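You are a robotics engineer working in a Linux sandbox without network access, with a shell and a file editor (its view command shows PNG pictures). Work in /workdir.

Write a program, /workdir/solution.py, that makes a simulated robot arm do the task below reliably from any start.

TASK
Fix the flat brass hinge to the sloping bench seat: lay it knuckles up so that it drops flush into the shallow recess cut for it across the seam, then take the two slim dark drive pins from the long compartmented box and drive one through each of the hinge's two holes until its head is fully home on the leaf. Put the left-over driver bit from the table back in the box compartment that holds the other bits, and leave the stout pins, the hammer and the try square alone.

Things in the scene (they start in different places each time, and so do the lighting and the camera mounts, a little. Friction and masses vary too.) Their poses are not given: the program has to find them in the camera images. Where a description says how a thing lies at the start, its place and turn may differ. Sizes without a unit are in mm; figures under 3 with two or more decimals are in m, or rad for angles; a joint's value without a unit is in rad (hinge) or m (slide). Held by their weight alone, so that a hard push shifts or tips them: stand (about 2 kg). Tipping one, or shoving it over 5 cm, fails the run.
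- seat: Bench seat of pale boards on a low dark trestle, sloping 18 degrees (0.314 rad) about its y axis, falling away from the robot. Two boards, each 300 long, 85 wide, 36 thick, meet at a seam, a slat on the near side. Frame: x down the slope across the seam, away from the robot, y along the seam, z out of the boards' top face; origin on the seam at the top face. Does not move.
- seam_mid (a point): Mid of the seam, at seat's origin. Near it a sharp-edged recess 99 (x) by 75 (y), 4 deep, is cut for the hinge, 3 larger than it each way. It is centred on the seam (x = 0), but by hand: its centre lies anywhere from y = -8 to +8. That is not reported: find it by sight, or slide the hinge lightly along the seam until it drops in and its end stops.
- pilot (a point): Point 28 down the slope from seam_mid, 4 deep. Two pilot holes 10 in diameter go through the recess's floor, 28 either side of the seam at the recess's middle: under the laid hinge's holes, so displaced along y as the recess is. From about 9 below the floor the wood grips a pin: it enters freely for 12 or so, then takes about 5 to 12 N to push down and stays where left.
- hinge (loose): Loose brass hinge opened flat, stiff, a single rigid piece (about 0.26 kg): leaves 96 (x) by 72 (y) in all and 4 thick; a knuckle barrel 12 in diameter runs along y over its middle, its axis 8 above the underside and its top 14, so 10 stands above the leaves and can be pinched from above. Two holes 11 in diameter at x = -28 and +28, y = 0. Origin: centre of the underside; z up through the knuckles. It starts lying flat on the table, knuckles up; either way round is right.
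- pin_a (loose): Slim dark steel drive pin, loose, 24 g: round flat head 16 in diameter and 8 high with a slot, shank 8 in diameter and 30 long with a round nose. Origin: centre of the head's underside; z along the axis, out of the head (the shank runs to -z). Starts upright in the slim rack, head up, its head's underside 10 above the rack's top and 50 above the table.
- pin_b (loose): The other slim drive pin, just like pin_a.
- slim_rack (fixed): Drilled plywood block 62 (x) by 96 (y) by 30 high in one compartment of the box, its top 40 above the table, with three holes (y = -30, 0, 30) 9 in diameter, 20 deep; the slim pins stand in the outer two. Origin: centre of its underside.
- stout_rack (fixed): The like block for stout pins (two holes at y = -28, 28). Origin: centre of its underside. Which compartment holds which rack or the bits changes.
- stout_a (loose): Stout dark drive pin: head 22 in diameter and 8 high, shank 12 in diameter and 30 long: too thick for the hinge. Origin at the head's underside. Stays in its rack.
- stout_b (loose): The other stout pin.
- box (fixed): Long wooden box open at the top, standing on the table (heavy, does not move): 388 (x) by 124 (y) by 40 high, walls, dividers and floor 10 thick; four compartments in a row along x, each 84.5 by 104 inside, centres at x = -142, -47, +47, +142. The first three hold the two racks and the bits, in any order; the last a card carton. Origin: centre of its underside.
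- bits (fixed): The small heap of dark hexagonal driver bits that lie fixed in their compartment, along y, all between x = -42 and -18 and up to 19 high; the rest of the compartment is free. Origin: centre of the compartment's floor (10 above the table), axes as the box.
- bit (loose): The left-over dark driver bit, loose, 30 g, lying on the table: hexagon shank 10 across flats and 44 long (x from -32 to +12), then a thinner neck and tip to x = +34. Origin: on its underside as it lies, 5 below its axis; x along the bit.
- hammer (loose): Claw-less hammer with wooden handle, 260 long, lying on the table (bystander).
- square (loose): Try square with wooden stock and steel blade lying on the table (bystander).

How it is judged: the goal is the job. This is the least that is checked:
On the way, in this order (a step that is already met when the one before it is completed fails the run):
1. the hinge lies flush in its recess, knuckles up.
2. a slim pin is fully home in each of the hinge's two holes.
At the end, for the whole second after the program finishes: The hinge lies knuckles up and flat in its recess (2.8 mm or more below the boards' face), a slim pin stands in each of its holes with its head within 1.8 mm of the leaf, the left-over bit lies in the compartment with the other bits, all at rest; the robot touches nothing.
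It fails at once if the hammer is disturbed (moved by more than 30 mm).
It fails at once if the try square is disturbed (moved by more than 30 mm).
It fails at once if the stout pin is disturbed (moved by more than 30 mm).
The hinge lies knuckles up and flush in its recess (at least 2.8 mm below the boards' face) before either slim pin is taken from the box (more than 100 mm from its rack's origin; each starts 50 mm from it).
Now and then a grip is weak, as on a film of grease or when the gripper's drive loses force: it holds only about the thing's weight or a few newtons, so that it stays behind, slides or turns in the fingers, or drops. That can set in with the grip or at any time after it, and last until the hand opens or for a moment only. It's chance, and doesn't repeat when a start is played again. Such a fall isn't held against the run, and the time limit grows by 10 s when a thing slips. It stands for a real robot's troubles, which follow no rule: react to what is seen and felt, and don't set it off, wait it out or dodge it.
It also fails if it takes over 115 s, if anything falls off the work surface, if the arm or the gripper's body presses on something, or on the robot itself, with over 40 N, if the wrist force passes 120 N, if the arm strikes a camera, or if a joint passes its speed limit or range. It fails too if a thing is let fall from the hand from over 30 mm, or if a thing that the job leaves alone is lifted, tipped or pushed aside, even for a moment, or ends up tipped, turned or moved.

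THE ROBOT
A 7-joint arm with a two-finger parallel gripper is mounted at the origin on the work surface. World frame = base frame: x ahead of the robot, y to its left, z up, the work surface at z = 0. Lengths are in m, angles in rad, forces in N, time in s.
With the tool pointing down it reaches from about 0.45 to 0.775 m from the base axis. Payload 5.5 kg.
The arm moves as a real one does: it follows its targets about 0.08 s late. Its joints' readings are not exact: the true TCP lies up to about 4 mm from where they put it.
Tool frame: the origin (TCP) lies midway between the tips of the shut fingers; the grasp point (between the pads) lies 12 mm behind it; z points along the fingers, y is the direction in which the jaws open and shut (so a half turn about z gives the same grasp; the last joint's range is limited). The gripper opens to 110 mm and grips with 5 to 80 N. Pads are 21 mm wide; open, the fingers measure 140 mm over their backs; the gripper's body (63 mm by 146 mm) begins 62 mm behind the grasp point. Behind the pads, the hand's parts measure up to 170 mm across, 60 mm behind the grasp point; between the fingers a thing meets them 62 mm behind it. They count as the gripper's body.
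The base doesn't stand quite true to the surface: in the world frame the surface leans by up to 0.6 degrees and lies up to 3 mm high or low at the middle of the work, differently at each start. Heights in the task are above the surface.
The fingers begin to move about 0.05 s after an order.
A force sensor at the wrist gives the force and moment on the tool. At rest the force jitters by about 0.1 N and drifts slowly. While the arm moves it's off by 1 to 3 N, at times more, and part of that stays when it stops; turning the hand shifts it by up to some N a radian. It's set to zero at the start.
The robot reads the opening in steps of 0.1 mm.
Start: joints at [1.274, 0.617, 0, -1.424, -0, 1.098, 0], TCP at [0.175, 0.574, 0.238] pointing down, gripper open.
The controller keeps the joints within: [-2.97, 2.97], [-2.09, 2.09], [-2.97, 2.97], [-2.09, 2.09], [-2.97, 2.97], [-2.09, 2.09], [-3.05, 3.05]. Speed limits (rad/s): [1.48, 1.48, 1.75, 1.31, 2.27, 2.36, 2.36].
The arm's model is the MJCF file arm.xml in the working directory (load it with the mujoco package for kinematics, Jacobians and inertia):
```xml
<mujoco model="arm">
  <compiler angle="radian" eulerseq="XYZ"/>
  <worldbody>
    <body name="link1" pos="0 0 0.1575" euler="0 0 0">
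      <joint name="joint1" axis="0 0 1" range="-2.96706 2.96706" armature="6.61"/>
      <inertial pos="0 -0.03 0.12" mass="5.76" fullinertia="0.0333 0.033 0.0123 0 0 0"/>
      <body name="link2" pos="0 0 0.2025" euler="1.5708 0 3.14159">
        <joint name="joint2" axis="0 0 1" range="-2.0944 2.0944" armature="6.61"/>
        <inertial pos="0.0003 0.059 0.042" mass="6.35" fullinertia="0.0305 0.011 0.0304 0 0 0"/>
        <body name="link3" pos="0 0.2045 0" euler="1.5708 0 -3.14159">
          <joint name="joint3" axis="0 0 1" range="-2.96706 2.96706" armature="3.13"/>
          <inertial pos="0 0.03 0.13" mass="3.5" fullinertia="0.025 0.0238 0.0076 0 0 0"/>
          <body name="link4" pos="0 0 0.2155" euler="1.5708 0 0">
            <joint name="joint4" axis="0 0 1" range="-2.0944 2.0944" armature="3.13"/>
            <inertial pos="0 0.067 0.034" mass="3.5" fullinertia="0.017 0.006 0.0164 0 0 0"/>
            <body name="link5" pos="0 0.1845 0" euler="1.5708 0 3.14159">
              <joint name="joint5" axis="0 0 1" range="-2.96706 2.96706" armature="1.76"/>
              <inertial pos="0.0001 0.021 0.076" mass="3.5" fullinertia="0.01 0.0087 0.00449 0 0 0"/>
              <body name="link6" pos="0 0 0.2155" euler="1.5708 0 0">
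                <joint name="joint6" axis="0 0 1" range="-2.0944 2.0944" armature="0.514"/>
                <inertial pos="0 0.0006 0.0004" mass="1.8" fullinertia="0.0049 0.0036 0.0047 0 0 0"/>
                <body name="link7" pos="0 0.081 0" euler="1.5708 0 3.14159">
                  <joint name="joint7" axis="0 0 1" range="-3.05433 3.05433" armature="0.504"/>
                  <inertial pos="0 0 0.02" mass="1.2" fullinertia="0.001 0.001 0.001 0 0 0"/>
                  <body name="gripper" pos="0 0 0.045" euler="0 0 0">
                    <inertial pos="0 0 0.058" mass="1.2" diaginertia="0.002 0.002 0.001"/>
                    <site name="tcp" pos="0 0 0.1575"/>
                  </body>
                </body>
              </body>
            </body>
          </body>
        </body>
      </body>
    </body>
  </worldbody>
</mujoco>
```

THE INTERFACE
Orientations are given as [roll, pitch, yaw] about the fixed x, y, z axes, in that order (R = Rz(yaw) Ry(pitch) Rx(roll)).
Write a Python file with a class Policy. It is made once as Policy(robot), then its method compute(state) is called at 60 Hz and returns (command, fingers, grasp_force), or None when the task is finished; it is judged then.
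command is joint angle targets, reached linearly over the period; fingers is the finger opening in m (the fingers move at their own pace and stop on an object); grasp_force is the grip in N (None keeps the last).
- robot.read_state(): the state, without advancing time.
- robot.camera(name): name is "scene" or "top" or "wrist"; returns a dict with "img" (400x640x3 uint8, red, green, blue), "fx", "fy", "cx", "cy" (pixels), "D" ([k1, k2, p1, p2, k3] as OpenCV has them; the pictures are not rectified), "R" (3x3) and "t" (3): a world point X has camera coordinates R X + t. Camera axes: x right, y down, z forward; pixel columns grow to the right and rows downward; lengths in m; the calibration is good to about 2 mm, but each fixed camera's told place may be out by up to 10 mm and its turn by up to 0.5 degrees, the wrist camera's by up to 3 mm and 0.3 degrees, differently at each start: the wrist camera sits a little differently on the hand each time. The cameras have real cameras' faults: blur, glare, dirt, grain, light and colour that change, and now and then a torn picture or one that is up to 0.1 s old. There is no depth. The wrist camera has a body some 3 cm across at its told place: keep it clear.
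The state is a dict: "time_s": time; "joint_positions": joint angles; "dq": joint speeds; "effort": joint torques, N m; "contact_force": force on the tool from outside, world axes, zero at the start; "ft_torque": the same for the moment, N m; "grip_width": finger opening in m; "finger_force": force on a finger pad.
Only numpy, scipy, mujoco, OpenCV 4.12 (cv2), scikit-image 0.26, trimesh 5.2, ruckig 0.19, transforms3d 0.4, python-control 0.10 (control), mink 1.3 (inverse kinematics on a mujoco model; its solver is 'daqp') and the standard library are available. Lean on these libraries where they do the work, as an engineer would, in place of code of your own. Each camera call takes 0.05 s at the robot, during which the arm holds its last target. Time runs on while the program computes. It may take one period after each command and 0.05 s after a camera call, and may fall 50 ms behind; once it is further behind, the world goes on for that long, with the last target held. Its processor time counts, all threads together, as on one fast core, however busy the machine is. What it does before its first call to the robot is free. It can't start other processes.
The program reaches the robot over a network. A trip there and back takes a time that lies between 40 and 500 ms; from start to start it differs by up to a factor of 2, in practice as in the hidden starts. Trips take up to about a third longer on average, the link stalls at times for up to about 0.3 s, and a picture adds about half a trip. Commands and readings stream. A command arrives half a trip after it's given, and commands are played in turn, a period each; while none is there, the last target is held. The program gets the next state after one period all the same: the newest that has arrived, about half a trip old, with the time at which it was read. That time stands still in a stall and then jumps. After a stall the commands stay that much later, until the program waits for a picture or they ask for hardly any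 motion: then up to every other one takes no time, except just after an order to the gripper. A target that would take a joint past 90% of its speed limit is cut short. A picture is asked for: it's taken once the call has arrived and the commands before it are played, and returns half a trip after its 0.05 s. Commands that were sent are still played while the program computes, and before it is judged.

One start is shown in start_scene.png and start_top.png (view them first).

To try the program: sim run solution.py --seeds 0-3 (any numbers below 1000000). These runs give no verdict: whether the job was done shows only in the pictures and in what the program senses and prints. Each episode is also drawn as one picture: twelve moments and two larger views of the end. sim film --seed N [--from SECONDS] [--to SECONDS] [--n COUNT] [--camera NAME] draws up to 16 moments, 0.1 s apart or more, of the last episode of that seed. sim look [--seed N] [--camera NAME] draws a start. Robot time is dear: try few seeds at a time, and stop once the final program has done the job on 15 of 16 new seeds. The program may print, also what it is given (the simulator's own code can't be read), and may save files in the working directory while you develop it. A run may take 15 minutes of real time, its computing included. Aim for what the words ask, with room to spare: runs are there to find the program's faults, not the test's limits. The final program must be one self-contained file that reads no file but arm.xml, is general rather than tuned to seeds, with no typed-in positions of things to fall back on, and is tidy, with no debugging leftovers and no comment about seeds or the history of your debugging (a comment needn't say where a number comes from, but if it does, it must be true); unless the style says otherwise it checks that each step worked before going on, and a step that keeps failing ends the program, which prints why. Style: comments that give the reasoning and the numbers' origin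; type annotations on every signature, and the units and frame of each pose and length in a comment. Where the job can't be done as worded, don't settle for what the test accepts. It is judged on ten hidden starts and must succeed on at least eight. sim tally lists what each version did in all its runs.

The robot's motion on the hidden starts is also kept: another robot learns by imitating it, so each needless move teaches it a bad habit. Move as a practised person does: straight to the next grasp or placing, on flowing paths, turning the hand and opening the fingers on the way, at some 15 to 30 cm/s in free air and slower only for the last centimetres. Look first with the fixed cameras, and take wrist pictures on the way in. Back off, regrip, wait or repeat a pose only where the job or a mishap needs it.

```bash
cd /workdir; ls -la; cat arm.xml | head -5; sim --help; nproc
```

View /workdir/start_scene.png

View /workdir/start_top.png

```text
total 644
drwxr-xr-x  3 agent agent   4096 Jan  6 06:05 .
drwxr-xr-x 23 root  root    4096 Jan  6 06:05 ..
-rw-r--r--  1 agent agent   2241 Jan  1  1970 arm.xml
drwxr-xr-x  2 agent agent   4096 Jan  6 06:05 pics
-rw-r--r--  1 agent agent 378518 Jan  1  1970 start_scene.png
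-rw-r--r--  1 agent agent 260419 Jan  1  1970 start_top.png
<mujoco model="arm">
  <compiler angle="radian" eulerseq="XYZ"/>
  <worldbody>
    <body name="link1" pos="0 0 0.1575" euler="0 0 0">
      <joint name="joint1" axis="0 0 1" range="-2.96706 2.96706" armature="6.61"/>
usage: sim [-h] {run,look,film,tally} ...

positional arguments:
  {run,look,film,tally}

options:
  -h, --help            show this help message and exit
4
```

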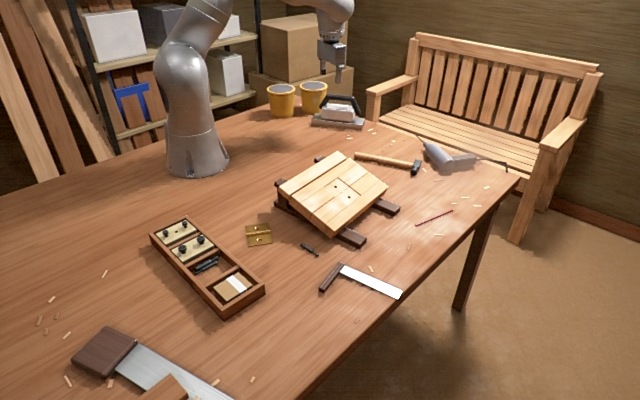

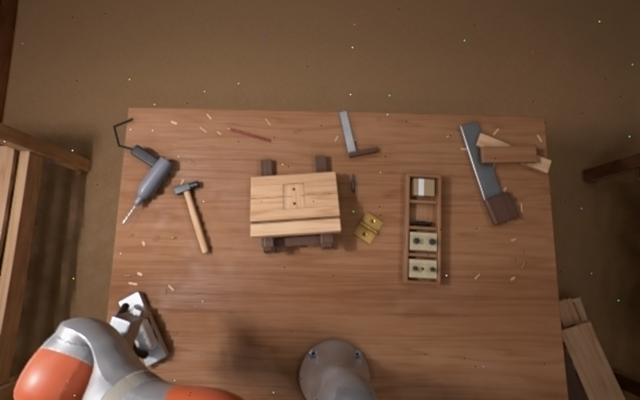

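```bash
cd /workdir; for c in run look film tally; do sim $c --help; done; ls pics; python -V; python -c "import matplotlib; print(matplotlib.__version__)"; pip list 2>/dev/null
```

```text
usage: sim run [-h] [--seeds SEEDS] [--film] program

positional arguments:
  program

options:
  -h, --help     show this help message and exit
  --seeds SEEDS
  --film
usage: sim look [-h] [--seed SEED] [--camera CAMERA]

options:
  -h, --help       show this help message and exit
  --seed SEED
  --camera CAMERA
usage: sim film [-h] [--seed SEED] [--from START] [--to STOP] [--n N]
                [--camera CAMERA]

options:
  -h, --help       show this help message and exit
  --seed SEED
  --from START
  --to STOP
  --n N
  --camera CAMERA
usage: sim tally [-h] [program]

positional arguments:
  program

options:
  -h, --help  show this help message and exit
Python 3.13.15
3.11.2
```

```bash
cd /workdir; mkdir -p data; cat > probe.py <<'E'
import pickle, time, os, numpy as np
class Policy:
    def __init__(s, robot):
        s.r=robot; s.n=0
        out={}
        st=robot.read_state(); print(st)
        for c in ("top","scene","wrist","top","scene"):
            out.setdefault(c,[]).append(robot.camera(c)); print(c, robot.read_state()["time_s"])
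        out["st"]=st
        for c in ("top","scene","wrist"):
            print(c,{k:v for k,v in out[c][0].items() if k!="img"})
        pickle.dump(out,open("data/p_%d.pkl"%(time.time()*1000),"wb"))
    def compute(s, st):
        return None
E
time sim run probe.py --seeds 0-7; ls data pics
```

```text
seed 0: ran (2.75 s)
  peaks (forces smoothed over 0.04 s; joint_speed as a share of its limit): {'wrist_N': 0.02, 'joint_speed': 0.0}
  printed:
    {'time_s': 0.0, 'joint_positions': array([ 1.27399862e+00,  6.17299364e-01,  2.55977823e-06, -1.42439914e+00,
            1.89644098e-07,  1.09829528e+00,  2.41055427e-06]), 'dq': array([-0.00282759, -0.0011499 , -0.00215283,  0.00032078,  0.00125851,
            0.0047151 ,  0.00054893]), 'effort': array([-1.80594080e-01, -6.00903687e+01, -5.43025076e-01,  2.46728802e+01,
           -6.43401003e-01,  1.46319462e-02,  6.00767926e-02]), 'contact_force': array([0., 0., 0.]), 'ft_torque': array([-0.0035365 , -0.00228754, -0.00531946]), 'finger_force': 0.0, 'grip_width': 0.11046}
    top 0.2083
    scene 0.525
    wrist 0.8167
    top 1.075
    scene 1.3583
    top {'fx': 365.2888888888889, 'fy': 365.2888888888889, 'cx': 319.5, 'cy': 199.5, 'D': array([-0.05,  0.06,  0.  ,  0.  ,  0.  ]), 'R': array([[ 0.00813308, -0.999952  , -0.0054644 ],
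           [-0.98897163, -0.0072354 , -0.14792822],
           [ 0.14788158,  0.00660725, -0.988983  ]]), 't': array([0.06481378, 0.58808784, 1.23404204])}
    scene {'fx': 392.58, 'fy': 392.03, 'cx': 317.79, 'cy': 199.69, 'D': array([-0.05533,  0.06123, -0.00026,  0.00124, -0.02078]), 'R': array([[ 0.72952441,  0.68389799,  0.00881308],
           [ 0.39242235, -0.40797985, -0.82435256],
           [-0.5601775 ,  0.60484376, -0.56600811]]), 't': array([-0.46342141, -0.13344061,  1.55099511])}
    wrist {'fx': 365.1777777777778, 'fy': 366.23333333333335, 'cx': 319.5, 'cy': 199.5, 'D': array([-0.063,  0.06 ,  0.   ,  0.   ,  0.   ]), 'R': array([[ 0.95595611, -0.29350747, -0.00113373],
           [-0.27824499, -0.907462  ,  0.31478951],
           [-0.09342189, -0.3006095 , -0.94916083]]), 't': array([-0.01861061,  0.52908496,  0.57033059])}
seed 1: ran (3.33 s)
  peaks (forces smoothed over 0.04 s; joint_speed as a share of its limit): {'wrist_N': 0.03, 'joint_speed': 0.0}
  printed:
    {'time_s': 0.0, 'joint_positions': array([ 1.27400035e+00,  6.17300848e-01,  3.05910160e-07, -1.42440085e+00,
            4.95172216e-07,  1.09829966e+00, -7.18138349e-07]), 'dq': array([-2.50195616e-03,  7.51725810e-05,  3.17752387e-03,  2.66315956e-03,
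            1.55352596e-03,  2.63938152e-03,  1.24306936e-03]), 'effort': array([-5.29410084e-01, -5.97426924e+01, -6.81159661e-01,  2.48816236e+01,
           -6.05972729e-01,  1.17581518e-02,  5.90434110e-02]), 'contact_force': array([0., 0., 0.]), 'ft_torque': array([ 0.0052493 , -0.01201015,  0.00355332]), 'finger_force': 0.0, 'grip_width': 0.11046}
    top 0.275
    scene 0.675
    wrist 1.0917
    top 1.4667
    scene 1.9083
    top {'fx': 365.2888888888889, 'fy': 365.2888888888889, 'cx': 319.5, 'cy': 199.5, 'D': array([-0.05,  0.06,  0.  ,  0.  ,  0.  ]), 'R': array([[ 0.01453614, -0.99964936,  0.02213274],
           [-0.98935945, -0.01758416, -0.1444253 ],
           [ 0.14476384, -0.01979784, -0.98926815]]), 't': array([0.05673849, 0.58633165, 1.21485068])}
    scene {'fx': 392.58, 'fy': 392.03, 'cx': 317.79, 'cy': 199.69, 'D': array([-0.05533,  0.06123, -0.00026,  0.00124, -0.02078]), 'R': array([[ 0.74640766,  0.66517203, -0.02053709],
           [ 0.3810121 , -0.45243863, -0.80630581],
           [-0.54562385,  0.59400796, -0.59114225]]), 't': array([-0.48665023, -0.15365054,  1.52045231])}
    wrist {'fx': 365.1777777777778, 'fy': 366.23333333333335, 'cx': 319.5, 'cy': 199.5, 'D': array([-0.063,  0.06 ,  0.   ,  0.   ,  0.   ]), 'R': array([[ 0.95595615, -0.29350733, -0.0011337 ],
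           [-0.27824485, -0.90746203,  0.31478957],
           [-0.09342183, -0.30060958, -0.94916081]]), 't': array([-0.01860951,  0.52908539,  0.57032927])}
seed 2: ran (3.22 s)
  peaks (forces smoothed over 0.04 s; joint_speed as a share of its limit): {'wrist_N': 0.03, 'joint_speed': 0.0}
  printed:
    {'time_s': 0.0, 'joint_positions': array([ 1.27400238e+00,  6.17300998e-01,  1.30790864e-06, -1.42439909e+00,
           -1.39910942e-06,  1.09830092e+00,  4.01192525e-07]), 'dq': array([ 0.00183413,  0.00064484,  0.00158884, -0.00258521,  0.00160264,
            0.00101804,  0.00023893]), 'effort': array([-9.66747415e-02, -6.01508079e+01, -5.68317712e-01,  2.46430139e+01,
           -6.20418546e-01,  2.55879115e-02, -1.03696349e-02]), 'contact_force': array([0., 0., 0.]), 'ft_torque': array([ 0.00132202,  0.00689705, -0.00375639]), 'finger_force': 0.0, 'grip_width': 0.11046}
    top 0.2583
    scene 0.625
    wrist 1.025
    top 1.3917
    scene 1.8
    top {'fx': 365.2888888888889, 'fy': 365.2888888888889, 'cx': 319.5, 'cy': 199.5, 'D': array([-0.05,  0.06,  0.  ,  0.  ,  0.  ]), 'R': array([[ 0.00178049, -0.99933152, -0.03651506],
           [-0.98856821,  0.0037462 , -0.15072774],
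           [ 0.15076378,  0.036366  , -0.9879007 ]]), 't': array([0.0971793 , 0.58136274, 1.21199629])}
    scene {'fx': 392.58, 'fy': 392.03, 'cx': 317.79, 'cy': 199.69, 'D': array([-0.05533,  0.06123, -0.00026,  0.00124, -0.02078]), 'R': array([[ 0.74117872,  0.67096857,  0.02133753],
           [ 0.39224248, -0.40705416, -0.8248956 ],
           [-0.54479349,  0.61976455, -0.56488226]]), 't': array([-0.49293732, -0.11883958,  1.4997723 ])}
    wrist {'fx': 365.1777777777778, 'fy': 366.23333333333335, 'cx': 319.5, 'cy': 199.5, 'D': array([-0.063,  0.06 ,  0.   ,  0.   ,  0.   ]), 'R': array([[ 0.95595616, -0.2935073 , -0.00113358],
           [-0.27824489, -0.9074621 ,  0.31478932],
           [-0.09342164, -0.30060938, -0.94916089]]), 't': array([-0.01860833,  0.52908714,  0.57032795])}
seed 3: ran (2.88 s)
  peaks (forces smoothed over 0.04 s; joint_speed as a share of its limit): {'wrist_N': 0.02, 'joint_speed': 0.0}
  printed:
    {'time_s': 0.0, 'joint_positions': array([ 1.27400094e+00,  6.17300640e-01, -3.11225152e-07, -1.42439947e+00,
            2.57120142e-06,  1.09829877e+00,  9.74005872e-07]), 'dq': array([ 2.69743080e-04,  1.66910435e-03, -6.13404065e-04, -1.31943380e-03,
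            1.09821607e-04, -1.47608506e-03, -9.42981004e-06]), 'effort': array([ 5.10411226e-01, -6.00682894e+01, -2.67962617e-01,  2.46064090e+01,
           -5.95472896e-01,  5.82292695e-02,  7.25601867e-02]), 'contact_force': array([0., 0., 0.]), 'ft_torque': array([-0.00349364, -0.00485678, -0.00742687]), 'finger_force': 0.0, 'grip_width': 0.11046}
    top 0.225
    scene 0.55
    wrist 0.85
    top 1.1667
    scene 1.4833
    top {'fx': 365.2888888888889, 'fy': 365.2888888888889, 'cx': 319.5, 'cy': 199.5, 'D': array([-0.05,  0.06,  0.  ,  0.  ,  0.  ]), 'R': array([[ 0.01504505, -0.9998777 , -0.00427041],
           [-0.99260111, -0.01442065, -0.12056153],
           [ 0.1204852 ,  0.00605266, -0.99269667]]), 't': array([0.0522006 , 0.56601485, 1.25830456])}
    scene {'fx': 392.58, 'fy': 392.03, 'cx': 317.79, 'cy': 199.69, 'D': array([-0.05533,  0.06123, -0.00026,  0.00124, -0.02078]), 'R': array([[ 0.73025764,  0.68314509,  0.00604579],
           [ 0.39792535, -0.41814121, -0.81658639],
           [-0.55531899,  0.59872423, -0.57719157]]), 't': array([-0.47144194, -0.13633233,  1.51725398])}
    wrist {'fx': 365.1777777777778, 'fy': 366.23333333333335, 'cx': 319.5, 'cy': 199.5, 'D': array([-0.063,  0.06 ,  0.   ,  0.   ,  0.   ]), 'R': array([[ 0.95595614, -0.29350738, -0.0011337 ],
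           [-0.27824492, -0.90746208,  0.31478935],
           [-0.09342178, -0.30060937, -0.94916088]]), 't': array([-0.01860998,  0.52908611,  0.57032986])}
seed 4: ran (2.59 s)
  peaks (forces smoothed over 0.04 s; joint_speed as a share of its limit): {'wrist_N': 0.03, 'joint_speed': 0.0}
  printed:
    {'time_s': 0.0, 'joint_positions': array([ 1.27400062e+00,  6.17300968e-01,  9.39548180e-07, -1.42439815e+00,
            6.33199325e-07,  1.09829856e+00, -2.56246916e-06]), 'dq': array([-7.88120633e-04, -1.06567401e-03, -1.42919522e-03,  1.20204337e-03,
            1.13370974e-03,  5.42348326e-04, -1.03456579e-05]), 'effort': array([-3.56622374e-01, -5.98409634e+01, -6.89514418e-01,  2.48231261e+01,
           -6.69520760e-01,  7.53014153e-02, -2.62995113e-02]), 'contact_force': array([0., 0., 0.]), 'ft_torque': array([ 0.01379479, -0.00990799,  0.01481403]), 'finger_force': 0.0, 'grip_width': 0.11046}
    top 0.175
    scene 0.4417
    wrist 0.7
    top 0.95
    scene 1.225
    top {'fx': 365.2888888888889, 'fy': 365.2888888888889, 'cx': 319.5, 'cy': 199.5, 'D': array([-0.05,  0.06,  0.  ,  0.  ,  0.  ]), 'R': array([[-0.02975602, -0.99955312, -0.00285163],
           [-0.98941368,  0.02985934, -0.14201755],
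           [ 0.14203923, -0.00140443, -0.98986003]]), 't': array([0.0790723 , 0.59768497, 1.23732551])}
    scene {'fx': 392.58, 'fy': 392.03, 'cx': 317.79, 'cy': 199.69, 'D': array([-0.05533,  0.06123, -0.00026,  0.00124, -0.02078]), 'R': array([[ 0.70124873,  0.71288715,  0.0064905 ],
           [ 0.39243324, -0.37839378, -0.8383402 ],
           [-0.595186  ,  0.59043209, -0.54510878]]), 't': array([-0.4362762 , -0.10727528,  1.55952606])}
    wrist {'fx': 365.1777777777778, 'fy': 366.23333333333335, 'cx': 319.5, 'cy': 199.5, 'D': array([-0.063,  0.06 ,  0.   ,  0.   ,  0.   ]), 'R': array([[ 0.95595614, -0.29350735, -0.0011337 ],
           [-0.27824487, -0.90746202,  0.31478956],
           [-0.09342184, -0.30060957, -0.94916081]]), 't': array([-0.01860944,  0.52908491,  0.57032904])}
seed 5: ran (2.84 s)
  peaks (forces smoothed over 0.04 s; joint_speed as a share of its limit): {'wrist_N': 0.05, 'joint_speed': 0.0}
  printed:
    {'time_s': 0.0, 'joint_positions': array([ 1.27400098e+00,  6.17299201e-01,  5.16089541e-07, -1.42440196e+00,
            9.87944483e-07,  1.09829675e+00, -3.02418708e-06]), 'dq': array([-0.00137301, -0.00253975,  0.00058435, -0.00030754,  0.00134439,
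           -0.00329811, -0.00188622]), 'effort': array([-1.82388861e-01, -6.02536729e+01, -5.65908177e-01,  2.45370407e+01,
           -6.70044842e-01,  1.27496004e-02,  8.64911060e-02]), 'contact_force': array([0., 0., 0.]), 'ft_torque': array([-0.00116582,  0.00312053,  0.00500224]), 'finger_force': 0.0, 'grip_width': 0.11046}
    top 0.2083
    scene 0.525
    wrist 0.8333
    top 1.15
    scene 1.4583
    top {'fx': 365.2888888888889, 'fy': 365.2888888888889, 'cx': 319.5, 'cy': 199.5, 'D': array([-0.05,  0.06,  0.  ,  0.  ,  0.  ]), 'R': array([[-0.00957986, -0.99994885, -0.00324344],
           [-0.99007504,  0.00993998, -0.14018778],
           [ 0.14021285,  0.00186827, -0.99011962]]), 't': array([0.06491091, 0.57858397, 1.2447869 ])}
    scene {'fx': 392.58, 'fy': 392.03, 'cx': 317.79, 'cy': 199.69, 'D': array([-0.05533,  0.06123, -0.00026,  0.00124, -0.02078]), 'R': array([[ 0.72366241,  0.69015315,  0.0011597 ],
           [ 0.38874445, -0.40622973, -0.82695535],
           [-0.57025473,  0.59888734, -0.56226639]]), 't': array([-0.47089327, -0.13124386,  1.54592919])}
    wrist {'fx': 365.1777777777778, 'fy': 366.23333333333335, 'cx': 319.5, 'cy': 199.5, 'D': array([-0.063,  0.06 ,  0.   ,  0.   ,  0.   ]), 'R': array([[ 0.95595611, -0.29350746, -0.00113367],
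           [-0.27824499, -0.907462  ,  0.31478952],
           [-0.09342183, -0.30060953, -0.94916082]]), 't': array([-0.01860901,  0.52908682,  0.57032889])}
seed 6: ran (3.14 s)
  peaks (forces smoothed over 0.04 s; joint_speed as a share of its limit): {'wrist_N': 0.02, 'joint_speed': 0.0}
  printed:
    {'time_s': 0.0, 'joint_positions': array([ 1.27399847e+00,  6.17299013e-01,  4.48354918e-07, -1.42440016e+00,
           -1.85884910e-06,  1.09830079e+00, -2.63322810e-07]), 'dq': array([ 0.00016698, -0.0014561 , -0.00091505,  0.00098788,  0.00060005,
           -0.00090368,  0.00031259]), 'effort': array([-4.34251273e-01, -5.98333370e+01, -6.98372148e-01,  2.47757811e+01,
           -7.15919182e-01,  3.31333595e-02,  1.35358816e-02]), 'contact_force': array([0., 0., 0.]), 'ft_torque': array([0.00606893, 0.00220855, 0.00281481]), 'finger_force': 0.0, 'grip_width': 0.11046}
    top 0.2333
    scene 0.5583
    wrist 0.8833
    top 1.4167
    scene 1.75
    top {'fx': 365.2888888888889, 'fy': 365.2888888888889, 'cx': 319.5, 'cy': 199.5, 'D': array([-0.05,  0.06,  0.  ,  0.  ,  0.  ]), 'R': array([[ 0.01997914, -0.99970863,  0.01354564],
           [-0.98681196, -0.02189453, -0.16038326],
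           [ 0.16063311, -0.01016268, -0.98696187]]), 't': array([0.04636553, 0.60079879, 1.20810222])}
    scene {'fx': 392.58, 'fy': 392.03, 'cx': 317.79, 'cy': 199.69, 'D': array([-0.05533,  0.06123, -0.00026,  0.00124, -0.02078]), 'R': array([[ 0.70597454,  0.70814537,  0.01140518],
           [ 0.4135456 , -0.39909772, -0.81835264],
           [-0.57496086,  0.58245269, -0.57460323]]), 't': array([-0.44961955, -0.14657957,  1.54729734])}
    wrist {'fx': 365.1777777777778, 'fy': 366.23333333333335, 'cx': 319.5, 'cy': 199.5, 'D': array([-0.063,  0.06 ,  0.   ,  0.   ,  0.   ]), 'R': array([[ 0.9559562 , -0.29350717, -0.00113368],
           [-0.27824471, -0.90746207,  0.31478957],
           [-0.09342176, -0.3006096 , -0.94916081]]), 't': array([-0.01860974,  0.52908554,  0.57032946])}
seed 7: ran (2.59 s)
  peaks (forces smoothed over 0.04 s; joint_speed as a share of its limit): {'wrist_N': 0.03, 'joint_speed': 0.0}
  printed:
    {'time_s': 0.0, 'joint_positions': array([ 1.27399908e+00,  6.17301062e-01,  8.34380437e-08, -1.42440259e+00,
            9.37925351e-07,  1.09829699e+00, -3.75750318e-07]), 'dq': array([ 1.10479213e-04,  7.08647686e-05,  2.40214494e-03, -1.75663028e-03,
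            6.62385630e-04,  2.28501123e-03, -8.04181519e-04]), 'effort': array([ 1.86651096e-01, -6.02617824e+01, -5.36462477e-01,  2.46834762e+01,
           -6.48480227e-01, -4.21134263e-02,  6.48735867e-02]), 'contact_force': array([0., 0., 0.]), 'ft_torque': array([-0.00740819,  0.00496115,  0.01344007]), 'finger_force': 0.0, 'grip_width': 0.11046}
    top 0.1833
    scene 0.425
    wrist 0.7
    top 0.9667
    scene 1.225
    top {'fx': 365.2888888888889, 'fy': 365.2888888888889, 'cx': 319.5, 'cy': 199.5, 'D': array([-0.05,  0.06,  0.  ,  0.  ,  0.  ]), 'R': array([[ 0.03146661, -0.99932905, -0.01874306],
           [-0.98447533, -0.02774825, -0.17331579],
           [ 0.17267942,  0.02390574, -0.98468794]]), 't': array([0.06951177, 0.5906091 , 1.20853955])}
    scene {'fx': 392.58, 'fy': 392.03, 'cx': 317.79, 'cy': 199.69, 'D': array([-0.05533,  0.06123, -0.00026,  0.00124, -0.02078]), 'R': array([[ 0.75883251,  0.65107834, -0.01643822],
           [ 0.35940647, -0.43967035, -0.82311419],
           [-0.54313922,  0.61869781, -0.56763793]]), 't': array([-0.48625039, -0.12253265,  1.50368454])}
    wrist {'fx': 365.1777777777778, 'fy': 366.23333333333335, 'cx': 319.5, 'cy': 199.5, 'D': array([-0.063,  0.06 ,  0.   ,  0.   ,  0.   ]), 'R': array([[ 0.95595616, -0.29350729, -0.00113375],
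           [-0.27824482, -0.90746211,  0.31478936],
           [-0.0934218 , -0.30060937, -0.94916088]]), 't': array([-0.01860865,  0.52908576,  0.57032814])}
8 run
data:
p_1799215540779.pkl
p_1799215541597.pkl
p_1799215541885.pkl
p_1799215542686.pkl
p_1799215551198.pkl
p_1799215553048.pkl
p_1799215553421.pkl
p_1799215553594.pkl

pics:

real	0m23.948s
user	0m0.034s
sys	0m0.004s
```

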